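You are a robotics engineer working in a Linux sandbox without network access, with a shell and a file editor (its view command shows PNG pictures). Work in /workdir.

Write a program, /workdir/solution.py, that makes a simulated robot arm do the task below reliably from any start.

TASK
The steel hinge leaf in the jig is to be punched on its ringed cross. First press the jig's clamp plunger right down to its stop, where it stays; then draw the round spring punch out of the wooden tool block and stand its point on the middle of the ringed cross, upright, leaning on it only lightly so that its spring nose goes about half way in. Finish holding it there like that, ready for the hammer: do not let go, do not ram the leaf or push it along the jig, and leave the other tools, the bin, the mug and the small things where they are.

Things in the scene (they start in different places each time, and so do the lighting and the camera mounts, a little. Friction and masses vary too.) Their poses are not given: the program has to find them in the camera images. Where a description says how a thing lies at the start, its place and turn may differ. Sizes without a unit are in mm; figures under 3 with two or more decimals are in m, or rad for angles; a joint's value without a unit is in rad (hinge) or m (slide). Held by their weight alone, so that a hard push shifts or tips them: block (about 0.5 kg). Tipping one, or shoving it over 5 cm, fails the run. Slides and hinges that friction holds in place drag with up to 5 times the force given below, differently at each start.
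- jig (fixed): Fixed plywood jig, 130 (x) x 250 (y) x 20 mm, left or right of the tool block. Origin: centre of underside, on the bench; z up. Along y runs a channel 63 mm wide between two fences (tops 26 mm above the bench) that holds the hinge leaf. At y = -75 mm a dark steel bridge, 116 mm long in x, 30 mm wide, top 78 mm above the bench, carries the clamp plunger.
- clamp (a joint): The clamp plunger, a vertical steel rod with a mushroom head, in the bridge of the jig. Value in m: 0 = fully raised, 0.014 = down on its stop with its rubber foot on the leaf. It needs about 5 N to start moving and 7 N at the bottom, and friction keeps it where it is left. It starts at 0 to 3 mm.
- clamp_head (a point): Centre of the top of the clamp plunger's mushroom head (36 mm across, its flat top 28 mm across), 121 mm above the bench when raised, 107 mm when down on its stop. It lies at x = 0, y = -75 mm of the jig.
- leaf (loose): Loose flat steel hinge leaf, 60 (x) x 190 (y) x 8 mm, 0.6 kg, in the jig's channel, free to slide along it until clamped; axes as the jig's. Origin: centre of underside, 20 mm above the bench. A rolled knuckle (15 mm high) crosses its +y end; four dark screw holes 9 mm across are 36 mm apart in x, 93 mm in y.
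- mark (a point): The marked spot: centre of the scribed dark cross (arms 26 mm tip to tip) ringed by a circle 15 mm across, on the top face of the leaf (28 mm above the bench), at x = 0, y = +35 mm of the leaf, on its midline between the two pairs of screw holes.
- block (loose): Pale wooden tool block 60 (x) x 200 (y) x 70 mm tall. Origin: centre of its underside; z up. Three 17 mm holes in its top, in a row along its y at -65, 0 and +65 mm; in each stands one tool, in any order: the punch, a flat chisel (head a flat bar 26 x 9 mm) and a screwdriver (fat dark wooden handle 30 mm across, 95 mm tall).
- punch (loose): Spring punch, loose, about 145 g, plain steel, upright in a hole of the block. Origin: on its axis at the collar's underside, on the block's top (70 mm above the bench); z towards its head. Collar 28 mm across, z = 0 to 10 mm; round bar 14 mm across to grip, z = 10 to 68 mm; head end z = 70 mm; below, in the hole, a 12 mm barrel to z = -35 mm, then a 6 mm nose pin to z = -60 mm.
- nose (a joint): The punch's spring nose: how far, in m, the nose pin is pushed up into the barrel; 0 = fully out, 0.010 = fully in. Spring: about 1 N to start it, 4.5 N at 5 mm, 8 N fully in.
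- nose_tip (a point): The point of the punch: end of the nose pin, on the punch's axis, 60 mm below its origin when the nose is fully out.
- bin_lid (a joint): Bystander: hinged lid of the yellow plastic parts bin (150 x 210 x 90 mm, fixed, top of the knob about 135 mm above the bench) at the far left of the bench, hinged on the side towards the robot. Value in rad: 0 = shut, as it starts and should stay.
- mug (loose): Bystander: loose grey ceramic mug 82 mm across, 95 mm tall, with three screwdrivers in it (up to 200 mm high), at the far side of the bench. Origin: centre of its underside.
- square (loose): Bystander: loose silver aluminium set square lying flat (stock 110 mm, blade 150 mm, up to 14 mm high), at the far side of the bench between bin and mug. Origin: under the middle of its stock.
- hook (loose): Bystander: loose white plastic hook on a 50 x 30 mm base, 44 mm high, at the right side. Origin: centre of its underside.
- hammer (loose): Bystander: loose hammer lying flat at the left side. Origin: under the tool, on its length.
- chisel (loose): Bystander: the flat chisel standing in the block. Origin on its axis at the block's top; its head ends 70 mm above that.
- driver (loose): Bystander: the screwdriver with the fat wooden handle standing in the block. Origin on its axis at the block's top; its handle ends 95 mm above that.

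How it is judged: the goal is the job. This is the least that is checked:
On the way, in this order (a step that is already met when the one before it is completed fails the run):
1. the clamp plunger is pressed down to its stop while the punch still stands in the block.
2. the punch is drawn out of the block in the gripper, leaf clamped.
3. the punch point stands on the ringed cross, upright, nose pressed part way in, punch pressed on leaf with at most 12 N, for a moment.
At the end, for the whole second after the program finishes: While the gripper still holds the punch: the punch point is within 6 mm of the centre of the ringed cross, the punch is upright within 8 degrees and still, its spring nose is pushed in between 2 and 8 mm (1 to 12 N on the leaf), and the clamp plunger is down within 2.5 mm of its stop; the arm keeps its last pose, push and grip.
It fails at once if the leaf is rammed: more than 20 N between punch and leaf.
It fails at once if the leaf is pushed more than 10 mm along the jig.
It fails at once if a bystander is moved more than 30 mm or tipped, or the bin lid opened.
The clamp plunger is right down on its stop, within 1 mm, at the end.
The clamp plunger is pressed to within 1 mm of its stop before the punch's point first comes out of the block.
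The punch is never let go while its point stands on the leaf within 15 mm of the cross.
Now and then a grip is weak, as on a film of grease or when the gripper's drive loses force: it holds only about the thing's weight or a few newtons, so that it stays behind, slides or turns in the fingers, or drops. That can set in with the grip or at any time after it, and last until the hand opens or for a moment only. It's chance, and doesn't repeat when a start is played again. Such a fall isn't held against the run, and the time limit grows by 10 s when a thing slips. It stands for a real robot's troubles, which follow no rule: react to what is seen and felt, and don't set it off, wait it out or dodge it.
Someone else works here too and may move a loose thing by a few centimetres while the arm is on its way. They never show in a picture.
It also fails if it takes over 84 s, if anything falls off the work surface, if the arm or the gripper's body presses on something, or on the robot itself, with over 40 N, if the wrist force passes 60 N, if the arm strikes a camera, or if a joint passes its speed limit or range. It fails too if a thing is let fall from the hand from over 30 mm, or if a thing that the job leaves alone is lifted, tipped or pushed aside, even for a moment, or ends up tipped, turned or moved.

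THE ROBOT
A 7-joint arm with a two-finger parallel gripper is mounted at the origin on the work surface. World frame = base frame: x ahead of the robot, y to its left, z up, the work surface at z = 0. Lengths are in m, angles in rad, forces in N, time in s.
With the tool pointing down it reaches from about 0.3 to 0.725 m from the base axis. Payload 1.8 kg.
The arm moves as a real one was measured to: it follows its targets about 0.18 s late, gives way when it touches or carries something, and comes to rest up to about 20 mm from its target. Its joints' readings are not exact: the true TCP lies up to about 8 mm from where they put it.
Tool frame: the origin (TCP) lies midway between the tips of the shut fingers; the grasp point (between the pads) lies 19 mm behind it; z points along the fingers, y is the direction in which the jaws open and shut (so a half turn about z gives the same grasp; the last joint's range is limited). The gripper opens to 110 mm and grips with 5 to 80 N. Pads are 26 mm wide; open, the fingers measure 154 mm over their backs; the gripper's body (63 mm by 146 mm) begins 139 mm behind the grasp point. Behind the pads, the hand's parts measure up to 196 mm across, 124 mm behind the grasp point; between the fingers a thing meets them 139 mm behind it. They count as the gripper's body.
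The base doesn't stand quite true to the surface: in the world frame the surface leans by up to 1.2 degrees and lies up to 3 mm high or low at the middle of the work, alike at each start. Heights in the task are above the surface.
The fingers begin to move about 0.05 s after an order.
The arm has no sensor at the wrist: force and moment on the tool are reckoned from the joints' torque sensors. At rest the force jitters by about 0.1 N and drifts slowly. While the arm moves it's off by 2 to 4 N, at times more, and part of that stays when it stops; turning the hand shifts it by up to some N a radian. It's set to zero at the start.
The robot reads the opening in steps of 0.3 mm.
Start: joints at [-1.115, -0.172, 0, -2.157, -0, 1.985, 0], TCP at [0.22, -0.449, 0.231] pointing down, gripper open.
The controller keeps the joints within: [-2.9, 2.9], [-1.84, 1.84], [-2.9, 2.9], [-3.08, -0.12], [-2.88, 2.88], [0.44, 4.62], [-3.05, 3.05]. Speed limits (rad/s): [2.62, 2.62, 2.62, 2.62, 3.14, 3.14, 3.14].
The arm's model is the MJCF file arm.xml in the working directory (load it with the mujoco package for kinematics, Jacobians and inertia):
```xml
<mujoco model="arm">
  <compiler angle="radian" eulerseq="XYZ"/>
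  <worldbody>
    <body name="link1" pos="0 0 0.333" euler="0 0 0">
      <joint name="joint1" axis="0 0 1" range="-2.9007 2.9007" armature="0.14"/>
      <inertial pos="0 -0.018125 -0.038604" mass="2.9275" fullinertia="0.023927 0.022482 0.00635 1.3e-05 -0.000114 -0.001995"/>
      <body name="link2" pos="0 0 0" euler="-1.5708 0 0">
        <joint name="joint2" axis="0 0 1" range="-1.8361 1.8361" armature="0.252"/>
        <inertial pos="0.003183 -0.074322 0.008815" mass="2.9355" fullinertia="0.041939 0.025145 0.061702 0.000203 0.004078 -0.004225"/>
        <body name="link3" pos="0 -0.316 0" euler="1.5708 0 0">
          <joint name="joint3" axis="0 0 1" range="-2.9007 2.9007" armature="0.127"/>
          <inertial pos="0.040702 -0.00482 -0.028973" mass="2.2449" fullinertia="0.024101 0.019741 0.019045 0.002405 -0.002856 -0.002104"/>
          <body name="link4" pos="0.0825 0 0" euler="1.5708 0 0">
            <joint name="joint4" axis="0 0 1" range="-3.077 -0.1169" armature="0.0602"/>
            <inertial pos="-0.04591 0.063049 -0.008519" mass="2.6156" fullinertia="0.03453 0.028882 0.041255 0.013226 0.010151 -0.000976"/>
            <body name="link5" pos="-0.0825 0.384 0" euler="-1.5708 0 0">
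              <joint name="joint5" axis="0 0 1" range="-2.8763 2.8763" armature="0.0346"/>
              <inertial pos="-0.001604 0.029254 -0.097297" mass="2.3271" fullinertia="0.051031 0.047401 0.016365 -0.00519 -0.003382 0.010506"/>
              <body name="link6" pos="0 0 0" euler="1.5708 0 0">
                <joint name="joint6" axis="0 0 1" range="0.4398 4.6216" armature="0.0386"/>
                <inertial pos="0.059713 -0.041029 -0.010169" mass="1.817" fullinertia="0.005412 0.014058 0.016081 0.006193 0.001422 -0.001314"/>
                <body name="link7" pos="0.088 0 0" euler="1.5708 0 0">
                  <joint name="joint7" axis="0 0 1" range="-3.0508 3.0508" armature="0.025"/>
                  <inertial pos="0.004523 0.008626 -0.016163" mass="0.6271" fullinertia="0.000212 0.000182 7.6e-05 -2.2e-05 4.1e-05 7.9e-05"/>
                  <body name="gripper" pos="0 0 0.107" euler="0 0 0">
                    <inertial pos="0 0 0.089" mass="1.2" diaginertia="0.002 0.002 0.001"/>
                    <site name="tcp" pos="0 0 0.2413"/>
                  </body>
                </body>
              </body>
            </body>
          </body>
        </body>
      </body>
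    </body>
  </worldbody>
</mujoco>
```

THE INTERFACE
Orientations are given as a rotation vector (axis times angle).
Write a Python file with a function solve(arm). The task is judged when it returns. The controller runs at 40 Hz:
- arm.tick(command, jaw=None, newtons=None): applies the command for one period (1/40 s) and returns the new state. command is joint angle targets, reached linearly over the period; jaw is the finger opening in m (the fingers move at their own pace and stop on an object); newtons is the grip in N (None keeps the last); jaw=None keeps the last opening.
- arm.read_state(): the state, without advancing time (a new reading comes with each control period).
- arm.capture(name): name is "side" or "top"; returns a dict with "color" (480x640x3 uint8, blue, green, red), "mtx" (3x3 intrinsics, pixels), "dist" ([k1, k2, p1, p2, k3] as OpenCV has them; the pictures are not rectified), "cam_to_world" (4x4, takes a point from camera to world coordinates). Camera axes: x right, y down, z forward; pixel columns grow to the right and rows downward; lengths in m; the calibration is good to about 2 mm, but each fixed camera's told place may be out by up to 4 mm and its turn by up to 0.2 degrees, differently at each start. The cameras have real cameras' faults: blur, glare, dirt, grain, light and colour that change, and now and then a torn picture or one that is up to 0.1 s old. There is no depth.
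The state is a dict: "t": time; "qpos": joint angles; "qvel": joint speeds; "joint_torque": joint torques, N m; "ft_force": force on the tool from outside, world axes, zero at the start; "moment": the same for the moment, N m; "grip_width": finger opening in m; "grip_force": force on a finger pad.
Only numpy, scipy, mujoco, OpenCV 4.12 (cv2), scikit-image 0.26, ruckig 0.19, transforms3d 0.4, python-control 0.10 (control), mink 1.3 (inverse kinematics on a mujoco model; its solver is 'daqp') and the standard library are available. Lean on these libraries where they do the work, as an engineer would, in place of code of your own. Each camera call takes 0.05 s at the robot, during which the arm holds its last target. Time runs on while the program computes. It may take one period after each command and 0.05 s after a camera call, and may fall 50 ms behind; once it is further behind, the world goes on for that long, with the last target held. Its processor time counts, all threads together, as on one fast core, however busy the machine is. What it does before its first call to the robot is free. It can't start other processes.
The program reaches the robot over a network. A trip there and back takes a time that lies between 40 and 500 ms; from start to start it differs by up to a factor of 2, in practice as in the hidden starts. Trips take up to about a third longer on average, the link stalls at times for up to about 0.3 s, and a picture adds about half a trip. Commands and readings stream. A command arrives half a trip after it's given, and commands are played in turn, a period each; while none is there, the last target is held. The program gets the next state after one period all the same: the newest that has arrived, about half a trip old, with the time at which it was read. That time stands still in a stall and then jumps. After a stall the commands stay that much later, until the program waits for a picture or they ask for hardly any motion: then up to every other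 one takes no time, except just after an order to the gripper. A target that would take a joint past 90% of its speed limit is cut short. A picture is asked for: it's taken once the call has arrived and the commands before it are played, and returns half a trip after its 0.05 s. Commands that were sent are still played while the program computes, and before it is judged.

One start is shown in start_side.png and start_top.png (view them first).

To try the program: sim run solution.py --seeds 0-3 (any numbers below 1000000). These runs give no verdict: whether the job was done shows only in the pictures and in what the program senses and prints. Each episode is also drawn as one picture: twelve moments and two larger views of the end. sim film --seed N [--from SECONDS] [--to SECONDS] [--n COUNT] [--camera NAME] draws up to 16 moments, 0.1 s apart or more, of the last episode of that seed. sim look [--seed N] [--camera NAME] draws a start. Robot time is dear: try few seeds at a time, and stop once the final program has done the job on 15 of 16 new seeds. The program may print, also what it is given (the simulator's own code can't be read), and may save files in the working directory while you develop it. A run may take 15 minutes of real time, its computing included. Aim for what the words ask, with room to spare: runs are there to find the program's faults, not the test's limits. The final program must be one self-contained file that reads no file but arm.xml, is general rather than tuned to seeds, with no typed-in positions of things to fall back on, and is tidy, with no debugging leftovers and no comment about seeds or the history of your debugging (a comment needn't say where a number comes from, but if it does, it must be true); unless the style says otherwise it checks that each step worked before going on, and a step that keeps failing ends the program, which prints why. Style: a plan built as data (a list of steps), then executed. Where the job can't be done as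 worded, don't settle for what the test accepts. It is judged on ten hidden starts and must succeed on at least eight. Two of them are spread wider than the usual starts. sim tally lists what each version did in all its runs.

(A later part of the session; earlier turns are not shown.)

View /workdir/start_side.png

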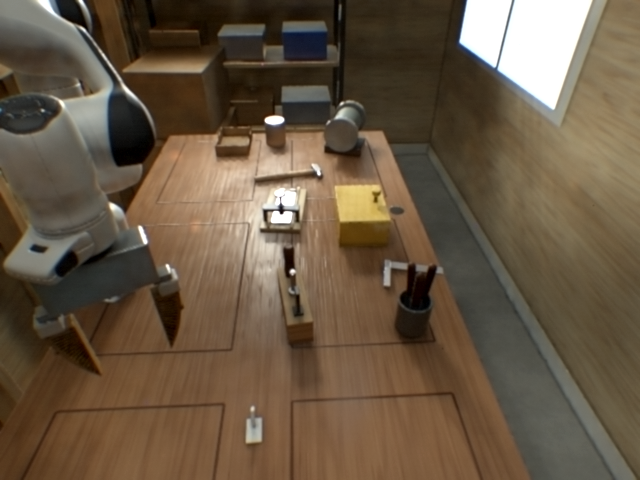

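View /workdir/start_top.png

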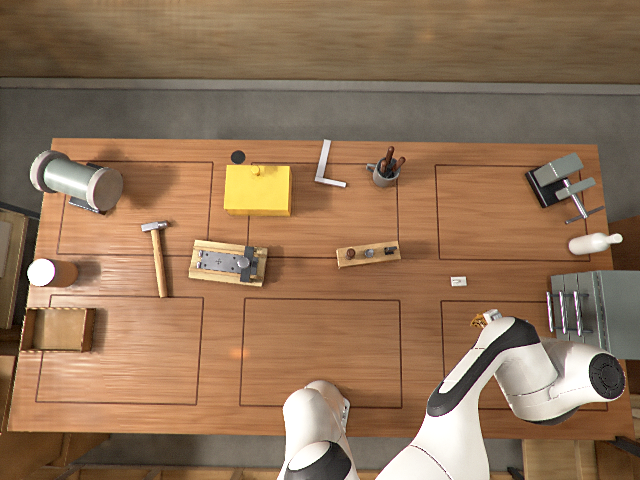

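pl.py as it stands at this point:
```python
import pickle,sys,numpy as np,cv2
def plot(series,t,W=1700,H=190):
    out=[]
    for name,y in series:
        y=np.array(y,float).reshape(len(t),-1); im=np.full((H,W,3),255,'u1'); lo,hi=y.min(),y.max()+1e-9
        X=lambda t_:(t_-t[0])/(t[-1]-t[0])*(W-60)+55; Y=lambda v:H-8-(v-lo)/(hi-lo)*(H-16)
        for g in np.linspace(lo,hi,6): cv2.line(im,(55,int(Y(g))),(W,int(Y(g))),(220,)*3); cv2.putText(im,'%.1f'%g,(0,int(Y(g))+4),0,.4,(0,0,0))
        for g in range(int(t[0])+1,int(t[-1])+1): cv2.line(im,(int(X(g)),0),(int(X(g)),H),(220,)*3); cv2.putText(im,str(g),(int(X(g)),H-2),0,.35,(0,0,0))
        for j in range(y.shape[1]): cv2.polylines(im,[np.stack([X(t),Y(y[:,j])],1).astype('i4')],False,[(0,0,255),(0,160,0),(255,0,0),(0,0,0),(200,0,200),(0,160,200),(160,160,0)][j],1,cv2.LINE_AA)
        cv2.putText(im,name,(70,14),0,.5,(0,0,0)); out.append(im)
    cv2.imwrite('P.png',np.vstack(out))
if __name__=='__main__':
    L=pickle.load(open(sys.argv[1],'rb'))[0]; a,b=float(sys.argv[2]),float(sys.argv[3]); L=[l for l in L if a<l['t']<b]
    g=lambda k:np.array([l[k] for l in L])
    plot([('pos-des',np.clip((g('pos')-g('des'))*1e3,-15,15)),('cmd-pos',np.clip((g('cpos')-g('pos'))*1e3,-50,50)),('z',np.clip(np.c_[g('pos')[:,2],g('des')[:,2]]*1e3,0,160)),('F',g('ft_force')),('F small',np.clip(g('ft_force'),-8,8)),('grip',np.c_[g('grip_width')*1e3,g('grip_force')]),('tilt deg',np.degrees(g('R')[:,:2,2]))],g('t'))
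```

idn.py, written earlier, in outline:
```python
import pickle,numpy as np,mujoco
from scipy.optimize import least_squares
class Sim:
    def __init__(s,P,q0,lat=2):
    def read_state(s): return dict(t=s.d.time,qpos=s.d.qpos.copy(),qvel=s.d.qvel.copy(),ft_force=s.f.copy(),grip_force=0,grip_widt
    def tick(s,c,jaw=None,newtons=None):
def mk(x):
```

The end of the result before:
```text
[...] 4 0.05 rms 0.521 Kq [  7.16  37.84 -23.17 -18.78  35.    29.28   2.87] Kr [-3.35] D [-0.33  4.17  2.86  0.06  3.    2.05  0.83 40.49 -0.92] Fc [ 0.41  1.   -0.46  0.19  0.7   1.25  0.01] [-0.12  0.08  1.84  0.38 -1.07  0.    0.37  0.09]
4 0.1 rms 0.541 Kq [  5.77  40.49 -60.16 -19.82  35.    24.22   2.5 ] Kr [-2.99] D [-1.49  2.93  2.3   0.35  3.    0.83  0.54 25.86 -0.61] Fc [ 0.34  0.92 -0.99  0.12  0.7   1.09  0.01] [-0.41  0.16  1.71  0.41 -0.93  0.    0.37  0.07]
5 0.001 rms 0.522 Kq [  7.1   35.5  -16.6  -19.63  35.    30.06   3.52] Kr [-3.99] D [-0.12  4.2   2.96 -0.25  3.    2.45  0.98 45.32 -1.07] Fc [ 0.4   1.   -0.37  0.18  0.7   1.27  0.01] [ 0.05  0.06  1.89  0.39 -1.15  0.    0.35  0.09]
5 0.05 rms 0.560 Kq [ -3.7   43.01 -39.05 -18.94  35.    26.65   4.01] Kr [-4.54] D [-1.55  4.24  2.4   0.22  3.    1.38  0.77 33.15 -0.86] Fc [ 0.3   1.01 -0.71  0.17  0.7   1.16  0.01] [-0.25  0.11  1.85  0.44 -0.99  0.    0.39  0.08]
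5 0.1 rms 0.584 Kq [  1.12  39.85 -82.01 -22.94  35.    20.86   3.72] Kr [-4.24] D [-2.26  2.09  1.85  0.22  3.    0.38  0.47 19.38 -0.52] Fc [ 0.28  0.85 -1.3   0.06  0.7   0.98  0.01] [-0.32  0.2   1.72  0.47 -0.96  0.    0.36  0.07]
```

```bash
cd /workdir; cat > mot.py <<'E'
import mink, mujoco
from collections import deque
from scipy.spatial.transform import Rotation
DT=1/40
UP=np.array([0,0,1.])
class Failed(Exception): pass
def down(a):
    c,s=np.cos(a),np.sin(a); return np.array([[c,s,0],[s,-c,0],[0,0,-1.]])
def turn(v): return Rotation.from_rotvec(v).as_matrix()
def turn_between(a,b): return Rotation.from_matrix(b@a.T).as_rotvec()
class Robot:
    K_JOINT=np.diag([40,30,50,25,35,25,10.]); K_TOOL=np.diag([400,400,400,15,15,15.])
    FRICTION=np.array([.55,.8,0,1.0,0,.85,.4]); LAG=10
    def __init__(s,arm):
        s.arm=arm; s.model=mujoco.MjModel.from_xml_path('arm.xml'); s.data=mujoco.MjData(s.model)
        s.state=arm.read_state(); q=s.state['qpos']
        s.ik=mink.Configuration(s.model,q)
        s.tool=mink.FrameTask('tcp','site',1.,.3); s.posture=mink.PostureTask(s.model,[0,0,.1,0,0,0,0]); s.posture.set_target(np.zeros(7))
        s.limits=[mink.ConfigurationLimit(s.model,min_distance_from_limits=.05)]
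        s.pos,s.rot=s.fk(q); s.p,s.R=s.pos.copy(),s.rot.copy()
        s.past=deque([q.copy()]*s.LAG,s.LAG); s.rub=np.zeros(7); s.trim=np.array([0,-2.,0,1.6,0,-.3,0]); s.jaw=.11; s.newtons=20.
    def fk(s,q):
        s.data.qpos[:]=q; mujoco.mj_kinematics(s.model,s.data); return s.data.site_xpos[0].copy(),s.data.site_xmat[0].reshape(3,3).copy()
    def jacobian(s,q):
        s.fk(q); mujoco.mj_comPos(s.model,s.data); J=np.zeros((6,7)); mujoco.mj_jacSite(s.model,s.data,J[:3],J[3:],0); return J
    def tick(s,gain=1.,free=None):
        s.tool.set_target(mink.SE3.from_rotation_and_translation(mink.SO3.from_matrix(s.R),s.p))
        for _ in range(2):
            s.ik.integrate_inplace(mink.solve_ik(s.ik,[s.tool,s.posture],DT,'daqp',1e-6,limits=s.limits),DT)
        q=s.ik.q; J=s.jacobian(q); K=s.K_JOINT+J.T@s.K_TOOL@J
        s.rub=np.clip(s.rub+(q-s.past[-1])/.001,-1,1)
        travel=J@(q-s.past[0]); speed=(np.linalg.norm(travel[:3])+.05*np.linalg.norm(travel[3:]))/(s.LAG*DT)
        err=s.past[0]-s.state['qpos']
        if free is not None:
            twist=J@err; twist[:3]-=free*(free@twist[:3]); err=np.linalg.pinv(J)@twist
        s.past.append(q)
        if s.fresh(): s.trim+=gain*2.*DT*K@np.clip(err,-.03,.03)/(1+(speed/.04)**2)
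        s.cmd=q+np.linalg.solve(K,s.trim+s.FRICTION*s.rub)
        s.before=s.state['t']; s.state=s.arm.tick(s.cmd,s.jaw,s.newtons); s.pos,s.rot=s.fk(s.state['qpos'])
    before=-1
    def fresh(s): return s.state['t']>s.before
    @property
    def pad(s): return s.state['grip_force']
    @property
    def width(s): return s.state['grip_width']
    def wait(s,T,gain=1.):
        for _ in range(round(T/DT)): s.tick(gain)
    def move(s,p,R=None,speed=.3):
        p0,R0=s.p.copy(),s.R; w=np.zeros(3) if R is None else turn_between(R0,R); d=np.linalg.norm(p-p0)
        n=int(max(d/speed,np.linalg.norm(w)/1.1,2.2*np.sqrt(d),.3)/DT)
        for u in np.arange(1,n+1)/n:
            u=u**3*(10-15*u+6*u*u); s.p=p0+u*(p-p0); s.R=turn(u*w)@R0; s.tick()
    def settle(s,tol=.0015,limit=2.):
        for i in range(round(limit/DT)):
            s.tick()
            if i>s.LAG and np.linalg.norm(s.pos-s.p)<tol and np.abs(s.state['qvel']).max()<.015: return
E
cat > e1.py <<'E'
import pickle,os
class Rec(Robot):
    log=[];pics=[];tag=''
    def tick(s,*a,**k):
        super().tick(*a,**k); s.log.append(dict(s.state,des=s.p.copy(),pos=s.pos,R=s.rot,cmd=s.cmd,cpos=s.fk(s.cmd)[0],tag=s.tag,trim=s.trim.copy()))
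    def snap(s): s.pics.append((s.tag,s.state,s.arm.capture('top'),s.arm.capture('side')))
def solve(arm):
    b=Rec(arm)
    try: run(b)
    finally:
        k=len([f for f in os.listdir('d') if f.startswith('b')]); pickle.dump((b.log,b.pics),open(f'd/b{k}.pkl','wb'))
def feel(b,lo,rate=.025):
    w=b.width; last=w
    while b.pad<.01 and w>lo-.004:
        last=b.width; w-=rate*DT; b.jaw=max(w,lo); b.tick(0)
    return (last+b.width)/2
def run(b):
    np.set_printoptions(precision=4,suppress=True)
    arm=b.arm
    v=View([arm.capture('top') for i in range(3)]); leaf,h,_=find_jig(v); q,e,rel=max(find_block(v,leaf),key=lambda r:r[1]); P=place(q,SLOTS[rel[:,0].argmax()]); b.snap()
    b.jaw=.066; b.newtons=15; b.move(np.r_[h,.24],down(-np.pi/2)); b.move(np.r_[h,.14]); b.settle(.003); b.move(np.r_[h,.100],speed=.05)
    N=[];C=[]
    for a in(-np.pi/2,0):
        b.move(b.p,down(a)); b.settle(.003); w=feel(b,.03,.04); p0=b.pos; b.jaw=.025; b.wait(.6,0); n=b.rot[:,1]; c=b.pos-.017*b.rot[:,2]
        print('pinch',w,(w-.036)/2,n@(b.pos-p0),b.width,b.pad); N.append(n[:2]); C.append(n[:2]@c[:2]); b.jaw=.066; b.wait(.3,0)
    H=np.linalg.solve(N,C); off=H-h; print('head',H,off)
    b.move(np.r_[H,.137],speed=.08); b.wait(.2); b.jaw=0; b.settle()
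    trim=b.trim.copy()
    while b.pad<.05: b.p[2]-=.015*DT; b.tick()
    z0=b.pos[2]
    while b.pad<10: b.p[2]-=.02*DT; b.tick(free=UP)
    print('press',z0,b.pos,b.pad); z1=b.pos[2]+b.pad*.000133
    p0=b.p.copy(); t0=b.trim.copy()
    for u in np.arange(1,25)/24: b.p[2]=p0[2]+u*(z1+.005-p0[2]); b.trim=t0+u*(trim-t0); b.tick(0)
    b.move(np.r_[H,.24]); b.snap()
    P=P[:2]+off; b.jaw=.056
    A=[q[2]-np.pi/2+s*.6 for s in(-1,1)]
    n=down(A[0])[:2,1]; b.move(np.r_[P+.008*n,.24],down(A[0])); b.move(np.r_[P+.008*n,.18]); b.settle(.003); b.snap()
    N=[];C=[]
    for a in A:
        n=down(a)[:2,1]; b.move(np.r_[P+.008*n,.095],down(a),.1); b.settle(); b.wait(.3,0); f0=b.state['ft_force']; w=feel(b,.012); n=b.rot[:2,1]; c=b.pos-.03*b.rot[:,2]
        b.jaw=w-.002; b.wait(.3,0); print('feel',w,b.pad,n@(b.state['ft_force']-f0)[:2]); N.append(n); C.append(n@c[:2]-(w-.014)/2); b.jaw=.056; b.wait(.3,0)
    Q=np.linalg.solve(N,C); print('punch',Q,Q-P)
    b.move(np.r_[Q,.093]); b.settle(.001); b.jaw=.021; b.wait(.5)
    while b.pad<.6 and b.p[2]>.06: b.p[2]-=.008*DT; b.tick()
    print('collar',b.pos,b.pad); b.p[2]=b.pos[2]+.001; b.wait(.3,0); b.newtons=50; w=feel(b,.0,.02); b.jaw=0; b.wait(.5,0); print('grip',w,b.width,b.pad,b.pos); b.snap()
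    tip=np.r_[Q,b.pos[2]-.07]; hold=b.rot.T@(tip-b.pos); print(hold)
    b.move(b.p+[0,0,.07],speed=.06); b.move(np.r_[Q,.26]); b.snap()
    m=place(leaf,[0,.0035,0]); m[:2]+=off; m[2]=z1-.079; R=down(0); t=m-R@hold
    b.move(np.r_[t[:2],.26],R); b.move(t+[0,0,.08]); b.settle(); b.snap(); b.move(t+[0,0,.015],speed=.05); b.settle(); b.snap()
    while b.pos[2]>t[2]-.0075 and b.p[2]>t[2]-.025: b.p[2]-=.005*DT; b.tick(free=UP if b.p[2]<t[2] else None)
    b.wait(1,0); print('end',b.pos-t); b.snap()
E
cat vis.py mot.py e1.py > x.py; sim run x.py --seeds 1-2;python pl.py d/b0.pkl 3 70
```

View /workdir/P.png

```text
seed 1: ran (58.43 s, 0.23 s of it while the program computed)
  peaks (forces smoothed over 0.04 s; joint_speed as a share of its limit): {'wrist_N': 23.61, 'joint_speed': 0.64}
  printed:
    pinch 0.057266 0.010633 -0.011144094040671041 0.032605999999999996 15.000012201890058
    pinch 0.041648 0.002824 0.00259369205045279 0.032605999999999996 15.077031673730783
    head [0.5439 0.1308] [ 0.0084 -0.0038]
    press 0.11999275045303348 [0.544  0.1317 0.1061] 10.071358264031005
    feel 0.032195 0.0 0.32492339184853425
    feel 0.023426999999999996 0.04786437260918319 0.1064177784408424
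    punch [ 0.4521 -0.1332] [-0.0016 -0.0038]
    collar [ 0.4453 -0.1307  0.0903] 0.6363781169056892
    grip 0.021098 0.01096 49.86177984857932 [ 0.4439 -0.1298  0.0982]
    [ 0.0054 -0.008   0.0699]
    end [0.0004 0.0003 0.0019]
seed 2: ran (54.12 s, 0.13 s of it while the program computed)
  peaks (forces smoothed over 0.04 s; joint_speed as a share of its limit): {'wrist_N': 22.4, 'joint_speed': 0.8}
  printed:
    pinch 0.044114 0.004057000000000002 -0.0041729416948319996 0.032605999999999996 15.000045925080485
    pinch 0.043018 0.0035090000000000017 0.003444520814117535 0.032605999999999996 14.999966316263453
    head [ 0.4989 -0.2638] [ 0.0029 -0.0054]
    press 0.12275148440997383 [ 0.4983 -0.2631  0.1085] 10.088083034497686
    feel 0.020961 0.0 -0.10114500403021093
    feel 0.042744000000000004 0.0 1.1757521349581308
    punch [0.5284 0.2543] [0.0022 0.0068]
    collar [0.5248 0.2526 0.0795] 1.8888808394785883
    grip 0.021098 0.012877999999999999 4.156086651762507 [0.5261 0.2527 0.08  ]
    [-0.0007 -0.0019  0.07  ]
    end [ 0.      0.0002 -0.009 ]
seed 1 drawn, picture: /workdir/pics/film_18_1.png
seed 2 drawn, picture: /workdir/pics/film_18_2.png
2 run
```

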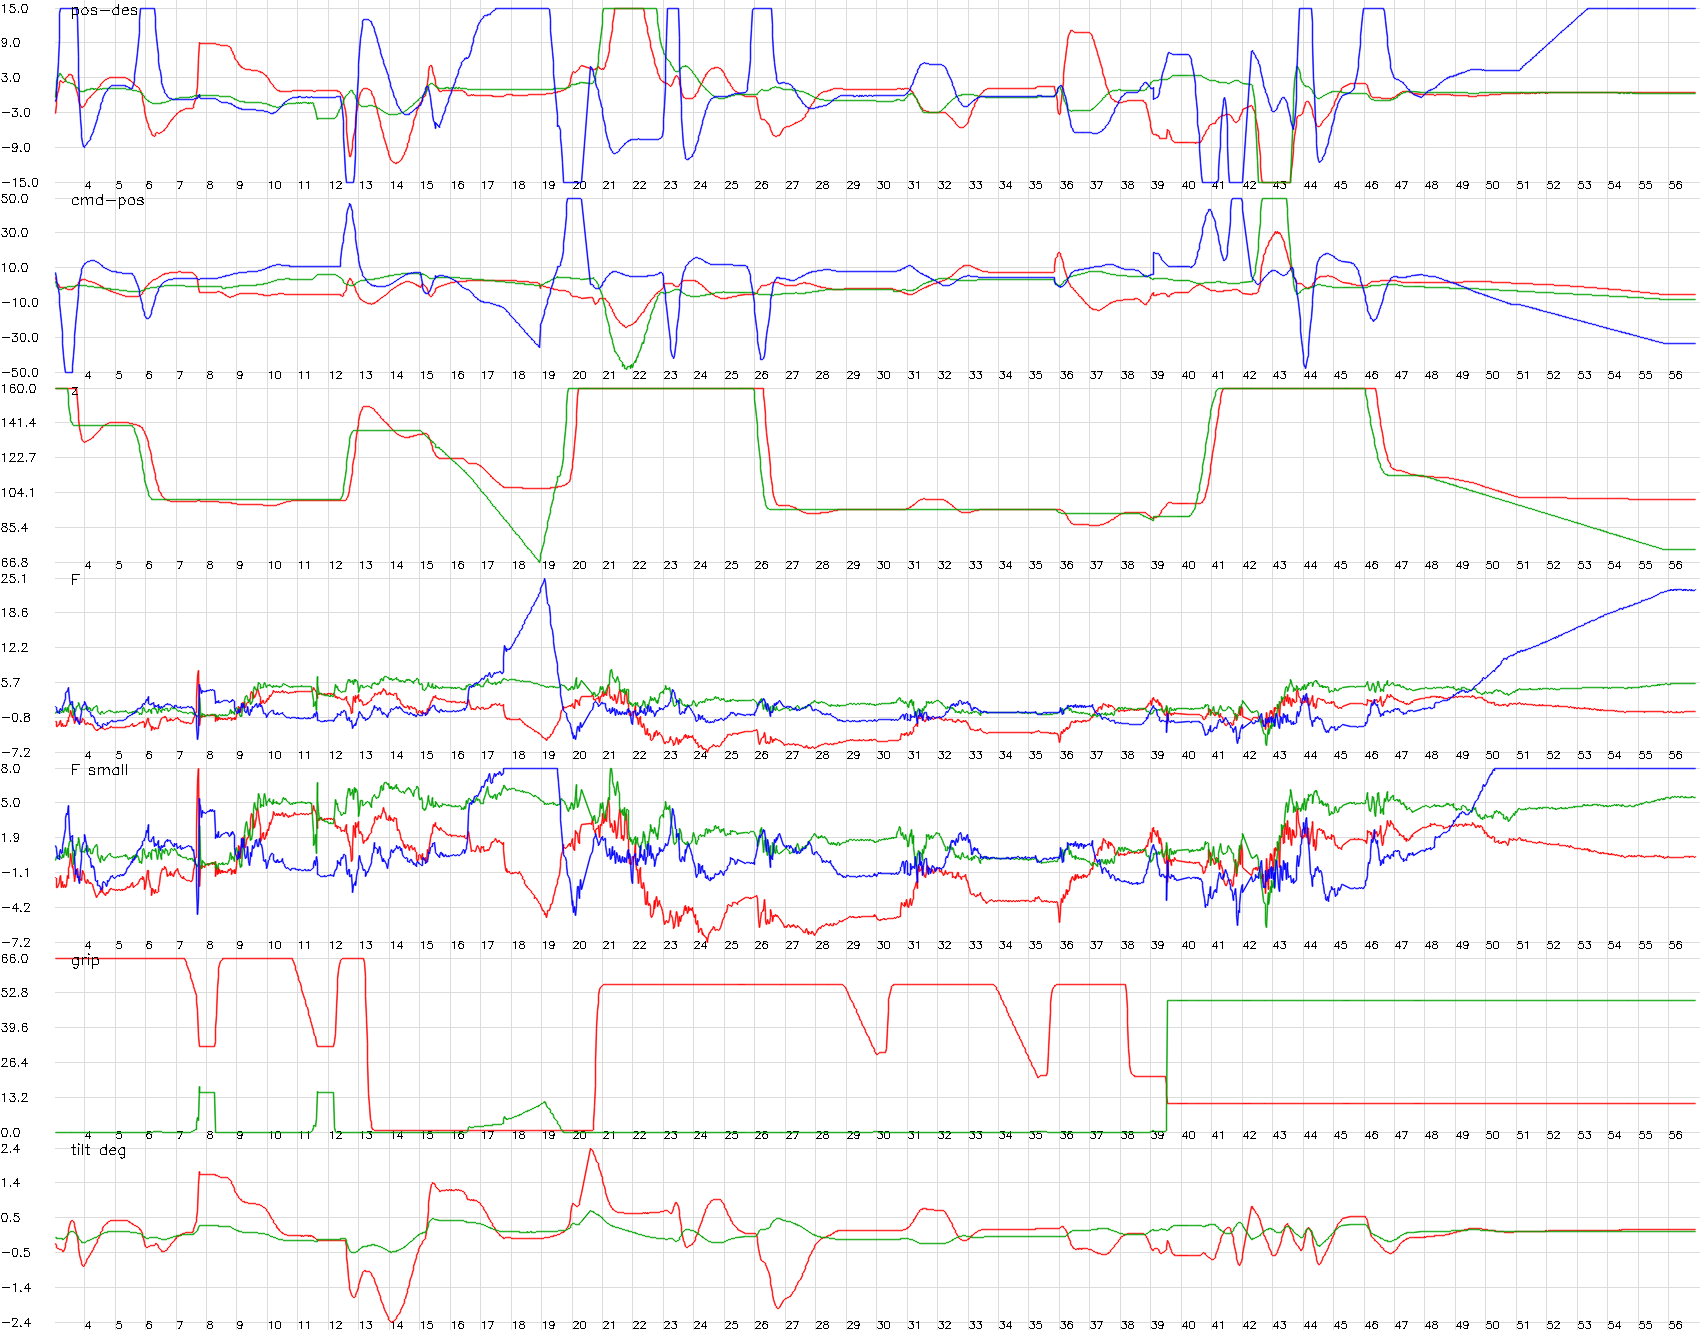

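```bash
cd /workdir; cat > idn2.py <<'E'
import pickle,numpy as np,mujoco
from scipy.signal import savgol_filter as sg, lfilter
np.set_printoptions(precision=2,suppress=True,linewidth=220)
m=mujoco.MjModel.from_xml_path('arm.xml'); d=mujoco.MjData(m); DT=.025
Ls=[pickle.load(open(f'd/{f}.pkl','rb'))[0] for f in('a0','a1','b0','b1')]
for off in(0,.1,.17,.2413,.3):
 for lat in(2,3,4):
  A=[];B=[]
  for L in Ls:
    t=np.array([l['t'] for l in L]); q=np.array([l['qpos'] for l in L]); v=np.array([l['qvel'] for l in L]); c=np.array([l['cmd'] for l in L])
    a=sg(v,7,2,deriv=1,delta=DT,axis=0); v=sg(v,5,2,axis=0); dt=np.diff(t)
    for i in range(12,len(L)-6):
        if dt[i-10:i+5].max()>.04 or dt[i-10:i+5].min()<.01: continue
        l=L[i]
        if l['grip_force']>0 and l['grip_width']>.002: continue
        d.qpos[:]=q[i]; mujoco.mj_forward(m,d); J=np.zeros((6,7)); mujoco.mj_jac(m,d,J[:3],J[3:],d.site_xpos[0]-off*d.site_xmat[0].reshape(3,3)[:,2],m.nbody-1)
        Ma=np.zeros(7); mujoco.mj_mulM(m,d,Ma,a[i]); e=c[i-lat]-q[i]
        P=J[:3].T@J[:3]; O=J[3:].T@J[3:]; I=np.eye(7)
        X=np.c_[I*e,P@e,O@e,-I*v[i],-P@v[i],-O@v[i],-I*np.sign(v[i]),J[2],I]
        y=Ma-J[2]*2*l['grip_force']
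        for j in range(7):
            if .012<abs(v[i,j]) and abs(v[i]).max()<.6: A.append(X[j]); B.append(y[j])
  A=np.array(A);B=np.array(B)
  x0=np.r_[40,30,50,25,35,25,10,400,15,4,6,5,5,3,2,1,37,2,np.ones(7)*.7,0,np.zeros(7)]
  W=np.diag(np.r_[np.ones(18)*5,np.ones(15)*.1]/np.maximum(abs(x0),1)); W[7,7]=1
  y=B
  x=x0+np.linalg.lstsq(np.r_[A,W],np.r_[y-A@x0,x0*0],rcond=None)[0]
  print(off,lat,'rms %.3f'%np.std(y-A@x),'Kq',x[:9],'D',x[9:18],'Fc',x[18:25],x[25:])
E
python idn2.py
```

View /workdir/pics/film_18_2.png

```text
0 2 rms 0.918 Kq [  0.38  -5.71  53.67 -41.75  35.    16.36   3.3  384.58  -1.33] D [ 0.68 -1.96  4.85 -6.43  3.    1.95  1.12 66.81 -0.96] Fc [ 0.29  0.63  0.64 -0.18  0.7   0.81  0.07] [-1.29 -0.01  0.6  -0.3  -0.8  -0.    0.26  0.04]
0 3 rms 0.827 Kq [ 16.98   0.5   54.4  -35.16  35.    16.74   3.8  387.83  -0.98] D [ 1.78 -0.53  4.85 -4.92  3.    1.83  1.1  61.73 -0.82] Fc [ 0.51  0.64  0.66 -0.06  0.7   0.82  0.08] [-1.41  0.01  0.66 -0.32 -0.71 -0.    0.29  0.03]
0 4 rms 0.754 Kq [ 33.87   6.8   55.24 -27.72  35.    17.12   4.47 390.51  -0.55] D [ 2.38  0.8   4.85 -3.4   3.    1.69  1.08 55.81 -0.67] Fc [0.71 0.64 0.68 0.07 0.7  0.83 0.1 ] [-1.48  0.04  0.73 -0.34 -0.64  0.    0.31  0.03]
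0.1 2 rms 0.864 Kq [  0.05 -10.15  46.63 -36.32  35.    14.91   0.77 387.05   3.72] D [ 0.46 -2.77  4.82 -5.88  3.    1.97  0.93 68.59  0.01] Fc [ 0.24  0.7   0.56 -0.03  0.7   0.56  0.08] [-1.42  0.01  0.53 -0.25 -0.64 -0.    0.2   0.03]
0.1 3 rms 0.772 Kq [ 17.28  -3.65  47.35 -29.68  35.    15.13   1.16 390.07   5.  ] D [ 1.74 -1.18  4.83 -4.34  3.    1.82  0.93 63.03  0.18] Fc [0.46 0.71 0.6  0.08 0.7  0.58 0.11] [-1.56  0.03  0.58 -0.27 -0.55  0.    0.22  0.03]
0.1 4 rms 0.697 Kq [ 35.08   2.93  48.28 -22.22  35.    15.35   1.82 392.55   6.46] D [ 2.53  0.32  4.84 -2.79  3.    1.65  0.93 56.53  0.33] Fc [0.67 0.72 0.64 0.2  0.7  0.6  0.15] [-1.65  0.07  0.66 -0.29 -0.48  0.    0.23  0.02]
0.17 2 rms 0.843 Kq [ -0.17 -14.    42.54 -32.26  35.    14.01  -0.34 388.06   5.98] D [ 0.35 -3.44  4.8  -5.34  3.    1.95  0.85 69.38  0.46] Fc [0.22 0.73 0.5  0.06 0.7  0.44 0.08] [-1.44  0.02  0.52 -0.21 -0.59  0.    0.13  0.03]
0.17 3 rms 0.750 Kq [ 17.3   -7.39  43.28 -25.55  35.    14.13  -0.01 390.99   7.68] D [ 1.71 -1.75  4.81 -3.8   3.    1.78  0.85 63.55  0.64] Fc [0.44 0.75 0.55 0.16 0.7  0.46 0.12] [-1.61  0.04  0.57 -0.23 -0.49 -0.    0.15  0.02]
0.17 4 rms 0.674 Kq [ 35.44  -0.71  44.27 -18.06  35.    14.26   0.64 393.37   9.6 ] D [ 2.6  -0.13  4.83 -2.26  3.    1.58  0.86 56.75  0.78] Fc [0.65 0.76 0.6  0.28 0.7  0.49 0.17] [-1.73  0.09  0.63 -0.25 -0.41 -0.    0.16  0.02]
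0.2413 2 rms 0.830 Kq [ -0.38 -18.63  39.12 -27.98  35.    13.19  -0.92 388.67   7.17] D [ 0.25 -4.25  4.79 -4.69  3.    1.88  0.8  69.89  0.71] Fc [0.22 0.74 0.43 0.12 0.7  0.36 0.09] [-1.43  0.03  0.54 -0.17 -0.57  0.    0.05  0.03]
0.2413 3 rms 0.736 Kq [ 17.16 -11.98  39.89 -21.2   35.    13.24  -0.62 391.54   9.09] D [ 1.68 -2.45  4.8  -3.17  3.    1.7   0.81 63.88  0.88] Fc [0.43 0.77 0.48 0.23 0.7  0.39 0.13] [-1.65  0.06  0.57 -0.19 -0.45  0.    0.07  0.02]
0.2413 4 rms 0.661 Kq [ 35.41  -5.29  40.93 -13.66  35.    13.28   0.02 393.87  11.26] D [ 2.62 -0.72  4.82 -1.67  3.    1.49  0.82 56.87  1.02] Fc [0.65 0.78 0.54 0.34 0.7  0.41 0.19] [-1.81  0.1   0.61 -0.21 -0.35  0.    0.09  0.02]
0.3 2 rms 0.823 Kq [ -0.55 -23.02  36.86 -24.41  35.    12.59  -0.96 388.93   7.28] D [ 0.19 -5.01  4.78 -4.1   3.    1.79  0.79 70.19  0.74] Fc [0.22 0.74 0.37 0.15 0.7  0.33 0.09] [-1.42  0.04  0.57 -0.14 -0.57 -0.   -0.02  0.03]
0.3 3 rms 0.730 Kq [ 16.94 -16.4   37.66 -17.56  35.    12.6   -0.67 391.77   9.23] D [ 1.63 -3.13  4.79 -2.61  3.    1.61  0.8  64.07  0.91] Fc [0.44 0.77 0.43 0.26 0.7  0.36 0.13] [-1.67  0.07  0.57 -0.16 -0.43 -0.    0.    0.02]
0.3 4 rms 0.656 Kq [ 35.1   -9.76  38.74  -9.96  35.    12.57  -0.04 394.07  11.45] D [ 2.59 -1.31  4.81 -1.16  3.    1.4   0.81 56.96  1.05] Fc [0.65 0.79 0.49 0.37 0.7  0.38 0.19] [-1.87  0.11  0.6  -0.18 -0.32 -0.    0.02  0.02]
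```

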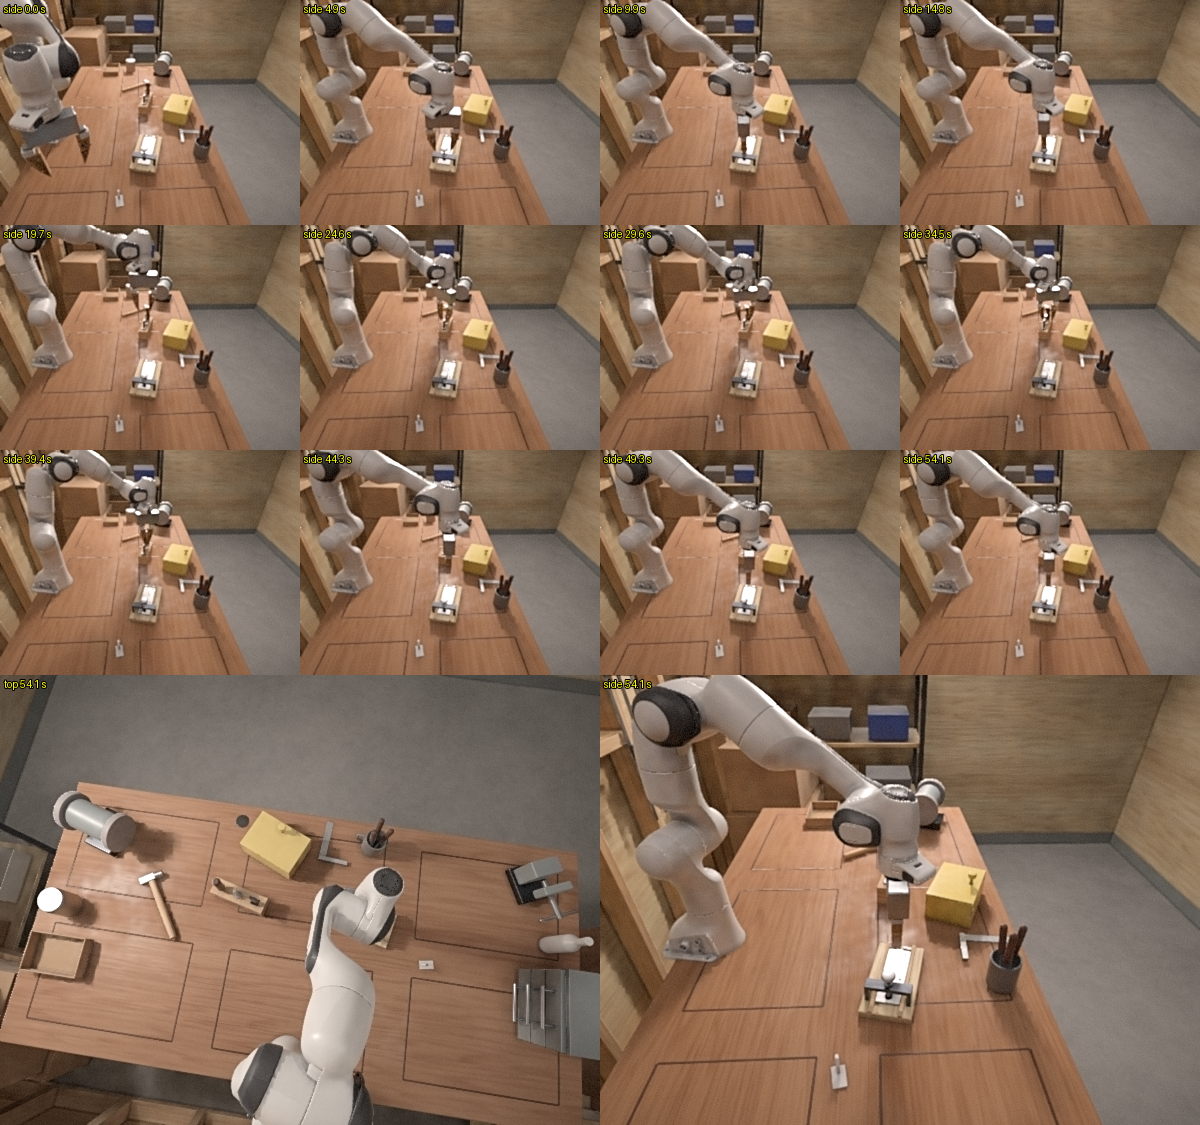

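```bash
cd /workdir; sed -i 's/for off in(0,.1,.17,.2413,.3)/for off in(.1,.2413)/; s/for lat in(2,3,4)/for lat in(4,5,6,7)/' idn2.py; python idn2.py
cat > idn.py <<'E'
import pickle,numpy as np,mujoco,sys
from scipy.optimize import least_squares
DT=.025
np.set_printoptions(precision=3,suppress=True,linewidth=200)
class Sim:
    def __init__(s,P,q0,lat=2):
        s.m=mujoco.MjModel.from_xml_path('arm.xml'); s.m.opt.gravity[:]=0; s.m.opt.timestep=DT/4; s.m.opt.integrator=3
        s.m.dof_frictionloss[:]=P['Fc']; s.m.dof_solimp[:,:2]=[.99,.999]; s.m.dof_solref[:]=[.013,1]; s.m.dof_damping[:]=P['Dq']; s.m.site_pos[0,2]=P['off']
        s.d=mujoco.MjData(s.m); s.d.qpos[:]=q0; s.P=P; s.Q=[q0.copy()]*lat; s.last=q0.copy(); s.qd=q0.copy(); s.J=np.zeros((6,7)); s.ext=lambda p:np.zeros(3); s.f=np.zeros(3); mujoco.mj_forward(s.m,s.d)
    def read_state(s): return dict(t=s.d.time,qpos=s.d.qpos.copy(),qvel=s.d.qvel.copy(),ft_force=s.f.copy(),grip_force=0,grip_width=0)
    def tick(s,c,jaw=None,newtons=None):
        s.Q.append(np.array(c)); c=s.Q.pop(0); P=s.P; J=s.J; al=1-np.exp(-DT/4/P['tau'])
        for i in range(4):
            s.qd+=al*(s.last+(c-s.last)*(i+1)/4-s.qd); mujoco.mj_jacSite(s.m,s.d,J[:3],J[3:],0); e=s.qd-s.d.qpos
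            s.d.qfrc_applied[:]=P['Kq']*e+J.T@(P['Kx']*(J@e)-P['Dx']*(J@s.d.qvel))+J[2]*(P['w']+s.f[2])+P['b']
            mujoco.mj_step(s.m,s.d)
        s.last=c; return s.read_state()
def mk(x):
    return dict(Kq=np.array([40,30,50,25,35,25,10.])*x[0],Kx=np.repeat([400*x[1],15*x[2]],3),Dq=np.array([4,6,5,5,3,2,1.])*x[3],Dx=np.repeat([37*x[4],2*x[5]],3),Fc=np.abs(x[6:13]),w=x[13],b=np.r_[0,x[14],0,x[15],0,x[16],0],off=x[17],tau=abs(x[18]))
if __name__=='__main__':
    segs=[]
    for f in sys.argv[3:]:
        L,_=pickle.load(open(f'd/{f}.pkl','rb')); cur=[]
        for l in L:
            if (l['grip_force']>0 and l['grip_width']>.002) or (cur and not .01<l['t']-cur[-1]['t']<.04):
                if len(cur)>60: segs.append(cur)
                cur=[]
            else: cur.append(l)
    def res(x,lat):
        r=[]
        for g in segs:
            s=Sim(mk(x),g[lat+4]['qpos'],lat); s.d.qvel[:]=g[lat+4]['qvel']; s.Q=[l['cmd'] for l in g[5:lat+5]]; s.last=g[4]['cmd']; s.qd=g[2]['cmd'].copy()
            for l in g[lat+5:]:
                s.f[2]=2*l['grip_force']; r.append((s.tick(l['cmd'])['qpos']-l['qpos'])*[1,1,1,1,1,.7,.2])
        return np.ravel(r)*1e3
    x=np.r_[np.ones(6),.6,.9,.6,1.,.6,.4,.3,-2,0.1,0.1,0.1,float(sys.argv[2]),.04]; sc=np.maximum(abs(x),.5); sc[17:]=.1
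    lat=int(sys.argv[1])
    r=least_squares(lambda u:res(x+(u-1)*sc,lat),np.ones(19),diff_step=.03,loss='soft_l1',max_nfev=18); y=x+(r.x-1)*sc
    print(lat,r.cost,y,np.abs(r.fun.reshape(-1,7)).mean(0)); np.save(f'd/x{lat}_{sys.argv[2]}.npy',y)
E
export OMP_NUM_THREADS=1 OPENBLAS_NUM_THREADS=1; for a in "2 0" "2 0.2" "4 0" "4 0.2"; do python idn.py $a a0 b0 & done; wait
```

```text
0.1 4 rms 0.697 Kq [ 35.08   2.93  48.28 -22.22  35.    15.35   1.82 392.55   6.46] D [ 2.53  0.32  4.84 -2.79  3.    1.65  0.93 56.53  0.33] Fc [0.67 0.72 0.64 0.2  0.7  0.6  0.15] [-1.65  0.07  0.66 -0.29 -0.48  0.    0.23  0.02]
0.1 5 rms 0.654 Kq [ 49.41   8.83  49.5  -14.99  35.    15.48   2.81 394.43   7.76] D [ 2.47  1.57  4.86 -1.47  3.    1.44  0.91 49.26  0.42] Fc [0.83 0.72 0.68 0.32 0.7  0.62 0.19] [-1.7   0.11  0.73 -0.3  -0.43 -0.    0.25  0.01]
0.1 6 rms 0.653 Kq [ 54.69  13.21  51.07  -9.73  35.    15.42   4.   395.7    8.36] D [ 1.37  2.42  4.88 -0.64  3.    1.23  0.87 41.56  0.43] Fc [0.86 0.69 0.72 0.39 0.7  0.61 0.22] [-1.73  0.15  0.77 -0.31 -0.39 -0.    0.26  0.  ]
0.1 7 rms 0.689 Kq [ 47.99  15.25  52.84  -8.27  35.    14.76   5.07 396.39   7.78] D [-0.41  2.76  4.9  -0.46  3.    0.99  0.78 33.88  0.39] Fc [0.74 0.62 0.73 0.41 0.7  0.57 0.21] [-1.74  0.16  0.76 -0.32 -0.37 -0.    0.26 -0.01]
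0.2413 4 rms 0.661 Kq [ 35.41  -5.29  40.93 -13.66  35.    13.28   0.02 393.87  11.26] D [ 2.62 -0.72  4.82 -1.67  3.    1.49  0.82 56.87  1.02] Fc [0.65 0.78 0.54 0.34 0.7  0.41 0.19] [-1.81  0.1   0.61 -0.21 -0.35  0.    0.09  0.02]
0.2413 5 rms 0.619 Kq [ 50.3    0.75  42.36  -6.39  35.    13.18   1.05 395.62  13.31] D [ 2.71  0.8   4.85 -0.41  3.    1.26  0.82 49.03  1.08] Fc [0.81 0.78 0.61 0.44 0.7  0.44 0.25] [-1.92  0.15  0.66 -0.22 -0.28  0.    0.1   0.01]
0.2413 6 rms 0.622 Kq [ 56.15   5.29  44.23  -1.14  35.    12.91   2.27 396.76  14.62] D [ 1.74  1.92  4.87  0.34  3.    1.03  0.79 40.74  1.03] Fc [0.85 0.76 0.66 0.51 0.7  0.44 0.29] [-1.97  0.19  0.7  -0.23 -0.24 -0.    0.1  -0.01]
0.2413 7 rms 0.664 Kq [ 49.9    7.49  46.31   0.12  35.    12.16   3.29 397.34  14.67] D [ 0.05  2.51  4.9   0.43  3.    0.8   0.71 32.55  0.89] Fc [0.73 0.7  0.69 0.51 0.7  0.41 0.29] [-1.98  0.21  0.7  -0.24 -0.22  0.    0.1  -0.02]
4 12304.273247055738 [ 0.666  1.134  1.363  0.743  1.349  1.177  0.718  0.972  0.666  0.71   0.787  0.623  0.477 -3.217  0.473  0.335  0.193  0.004  0.037] [1.073 1.375 0.771 1.689 0.299 1.755 1.345]
2 14012.902867125 [ 0.572  1.038  1.183  0.644  1.273  1.105  0.648  0.871  0.616  0.629  0.674  0.533  0.407 -2.986  0.409  0.312  0.172  0.002  0.08 ] [1.237 1.368 0.79  2.13  0.261 1.878 1.409]
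2 14114.80339830223 [ 0.731  0.999  1.459  0.788  1.156  1.393  0.72   0.917  0.689  0.662  1.259  0.675  0.491 -3.011  0.413  0.345  0.22   0.046  0.083] [1.28  1.3   0.8   2.171 0.382 1.808 1.474]
4 12246.941912625263 [ 0.642  1.038  1.455  0.749  1.28   1.367  0.69   0.891  0.642  0.658  1.322  0.622  0.481 -2.813  0.554  0.211  0.157  0.012  0.031] [1.066 1.183 0.775 1.867 0.373 1.679 1.393]
```

```bash
cd /workdir; python - <<'E'
s=open('mot.py').read()
s=s.replace("K_JOINT=np.diag([40,30,50,25,35,25,10.]); K_TOOL=np.diag([400,400,400,15,15,15.])","K_JOINT=np.diag([26,20,33,16,23,16,7.]); K_TOOL=np.diag([440,440,440,21,21,21.]); KI=2.;KP=0.;FF=.8;RUB=.001;GATE=.04")
s=s.replace("[.55,.8,0,1.0,0,.85,.4]","[.7,.93,0,.68,0,.62,.48]")
s=s.replace("K=s.K_JOINT+J.T@s.K_TOOL@J","F=np.zeros((6,7)); mujoco.mj_jacBody(s.model,s.data,F[:3],F[3:],s.model.nbody-1); K=s.K_JOINT+F.T@s.K_TOOL@F")
s=s.replace("(q-s.past[-1])/.001","(q-s.past[-1])/s.RUB").replace("gain*2.*DT","gain*s.KI*DT").replace("speed/.04","speed/s.GATE")
s=s.replace("s.trim=np.array([0,-2.,0,1.6,0,-.3,0])","s.trim=np.zeros(7)")
s=s.replace("s.cmd=q+np.linalg.solve(K,s.trim+s.FRICTION*s.rub)","s.cmd=q+gain*s.KP*np.clip(err,-.02,.02)+np.linalg.solve(K,s.trim+s.FF*s.FRICTION*s.rub+3*J[2]-np.array([0,.5,0,.27,0,.17,0]))")
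open('mot.py','w').write(s)
E
cat > tune.py <<'E'
import numpy as np,itertools,sys
from idn import Sim,mk
exec(open('mot.py').read())
from multiprocessing import Pool
def trial(a):
    par,f,lat,fs=a
    class R(Robot):
        def tick(s,*a,**k):
            super().tick(*a,**k); s.tr.append((s.pos,s.p.copy()))
    for k,v in par.items(): setattr(R,k,v)
    R.tr=[]
    x=np.load(f); x[6:13]*=fs
    b=R(Sim(mk(x),np.array([-1.115,-.163,0,-2.157,0,1.985,0]),lat)); ts=[];ex=[]
    for p,a,sp in [((.53,.13,.24),-1.57,.3),((.53,.13,.14),-1.57,.3),((.53,.13,.1),-1.57,.05),((.53,.13,.1),0,.1),((.538,.126,.137),0,.1),((.45,-.13,.2),-2,.3),((.45,-.13,.095),-2,.1),((.445,-.122,.095),-1,.1),((.451,-.128,.093),-1,.1),((.451,-.128,.083),-1,.02),((.451,-.128,.18),-1,.06)]:
        p0=b.p.copy(); n0=len(R.tr); b.move(np.array(p),down(a),sp); n=len(R.tr); b.settle(.001,3); ts.append((len(R.tr)-n)*DT)
        P=np.array([t[0] for t in R.tr[n0:]]); d=np.array(p)-p0; u=np.clip((P-p0)@d/max(d@d,1e-9),0,1); ex.append(np.linalg.norm(P-p0-u[:,None]*d,axis=1).max()*1e3)
    return np.mean(ts),np.mean(ex[1:]),max(ex[6:])
if __name__=='__main__':
    G=eval(sys.argv[1]); pars=[dict(zip(G,v)) for v in itertools.product(*G.values())]
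    cases=[('d/x4_0.npy',4,1),('d/x4_0.2.npy',6,1.2),('d/x2_0.npy',2,.85)]
    r=np.array(Pool(4).map(trial,[(p,*c) for p in pars for c in cases])).reshape(len(pars),3,3)
    for i in np.argsort(r[:,:,0].mean(1)+r[:,:,1].mean(1)*.3)[:14]: print(pars[i],r[i].T.round(2).tolist())
E
export OMP_NUM_THREADS=1 OPENBLAS_NUM_THREADS=1; time python tune.py "dict(KI=[1.5,2.5],KP=[0,.5],FF=[.5,.8,1],LAG=[10,12,14],GATE=[.02],RUB=[.0005,.003])"
```

```text
{'KI': 1.5, 'KP': 0.5, 'FF': 0.5, 'LAG': 14, 'GATE': 0.02, 'RUB': 0.003} [[1.36, 2.04, 1.15], [3.67, 5.1, 2.56], [5.72, 6.35, 2.66]]
{'KI': 1.5, 'KP': 0.5, 'FF': 0.5, 'LAG': 14, 'GATE': 0.02, 'RUB': 0.0005} [[1.35, 2.15, 1.15], [3.66, 5.53, 2.61], [6.27, 6.05, 3.12]]
{'KI': 2.5, 'KP': 0.5, 'FF': 0.8, 'LAG': 14, 'GATE': 0.02, 'RUB': 0.0005} [[0.84, 2.16, 1.46], [2.29, 6.66, 3.87], [1.53, 9.73, 5.5]]
{'KI': 1.5, 'KP': 0.5, 'FF': 0.8, 'LAG': 14, 'GATE': 0.02, 'RUB': 0.0005} [[1.0, 2.18, 2.13], [2.25, 5.47, 4.1], [1.6, 5.81, 7.24]]
{'KI': 2.5, 'KP': 0.5, 'FF': 0.5, 'LAG': 14, 'GATE': 0.02, 'RUB': 0.003} [[1.65, 2.22, 1.1], [4.22, 5.73, 3.05], [6.03, 6.0, 4.52]]
{'KI': 2.5, 'KP': 0.5, 'FF': 0.5, 'LAG': 14, 'GATE': 0.02, 'RUB': 0.0005} [[1.83, 2.01, 1.06], [4.51, 5.96, 3.04], [7.24, 7.28, 4.11]]
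{'KI': 2.5, 'KP': 0.5, 'FF': 0.8, 'LAG': 14, 'GATE': 0.02, 'RUB': 0.003} [[1.67, 2.2, 1.35], [4.78, 5.56, 4.16], [7.57, 6.58, 6.66]]
{'KI': 2.5, 'KP': 0.5, 'FF': 0.5, 'LAG': 12, 'GATE': 0.02, 'RUB': 0.003} [[1.55, 2.24, 1.26], [4.97, 5.99, 4.19], [6.76, 7.08, 4.67]]
{'KI': 2.5, 'KP': 0.5, 'FF': 0.5, 'LAG': 10, 'GATE': 0.02, 'RUB': 0.003} [[1.17, 1.91, 1.36], [4.46, 8.03, 5.25], [4.65, 9.54, 4.89]]
{'KI': 2.5, 'KP': 0.5, 'FF': 0.5, 'LAG': 12, 'GATE': 0.02, 'RUB': 0.0005} [[1.78, 2.22, 1.3], [4.29, 6.67, 4.15], [4.53, 7.38, 4.82]]
{'KI': 1.5, 'KP': 0.5, 'FF': 0.5, 'LAG': 12, 'GATE': 0.02, 'RUB': 0.003} [[1.72, 2.01, 2.15], [3.97, 6.15, 4.17], [5.13, 6.47, 5.37]]
{'KI': 2.5, 'KP': 0.5, 'FF': 0.8, 'LAG': 12, 'GATE': 0.02, 'RUB': 0.003} [[1.69, 2.02, 1.68], [5.49, 5.88, 4.81], [7.03, 6.28, 6.09]]
{'KI': 1.5, 'KP': 0, 'FF': 0.5, 'LAG': 14, 'GATE': 0.02, 'RUB': 0.0005} [[1.23, 2.38, 1.94], [4.36, 6.73, 4.66], [7.2, 10.72, 8.7]]
{'KI': 1.5, 'KP': 0.5, 'FF': 0.5, 'LAG': 12, 'GATE': 0.02, 'RUB': 0.0005} [[1.75, 2.1, 2.13], [4.1, 6.31, 3.95], [5.5, 6.2, 4.78]]

real	0m38.168s
user	2m21.817s
sys	0m0.227s
```

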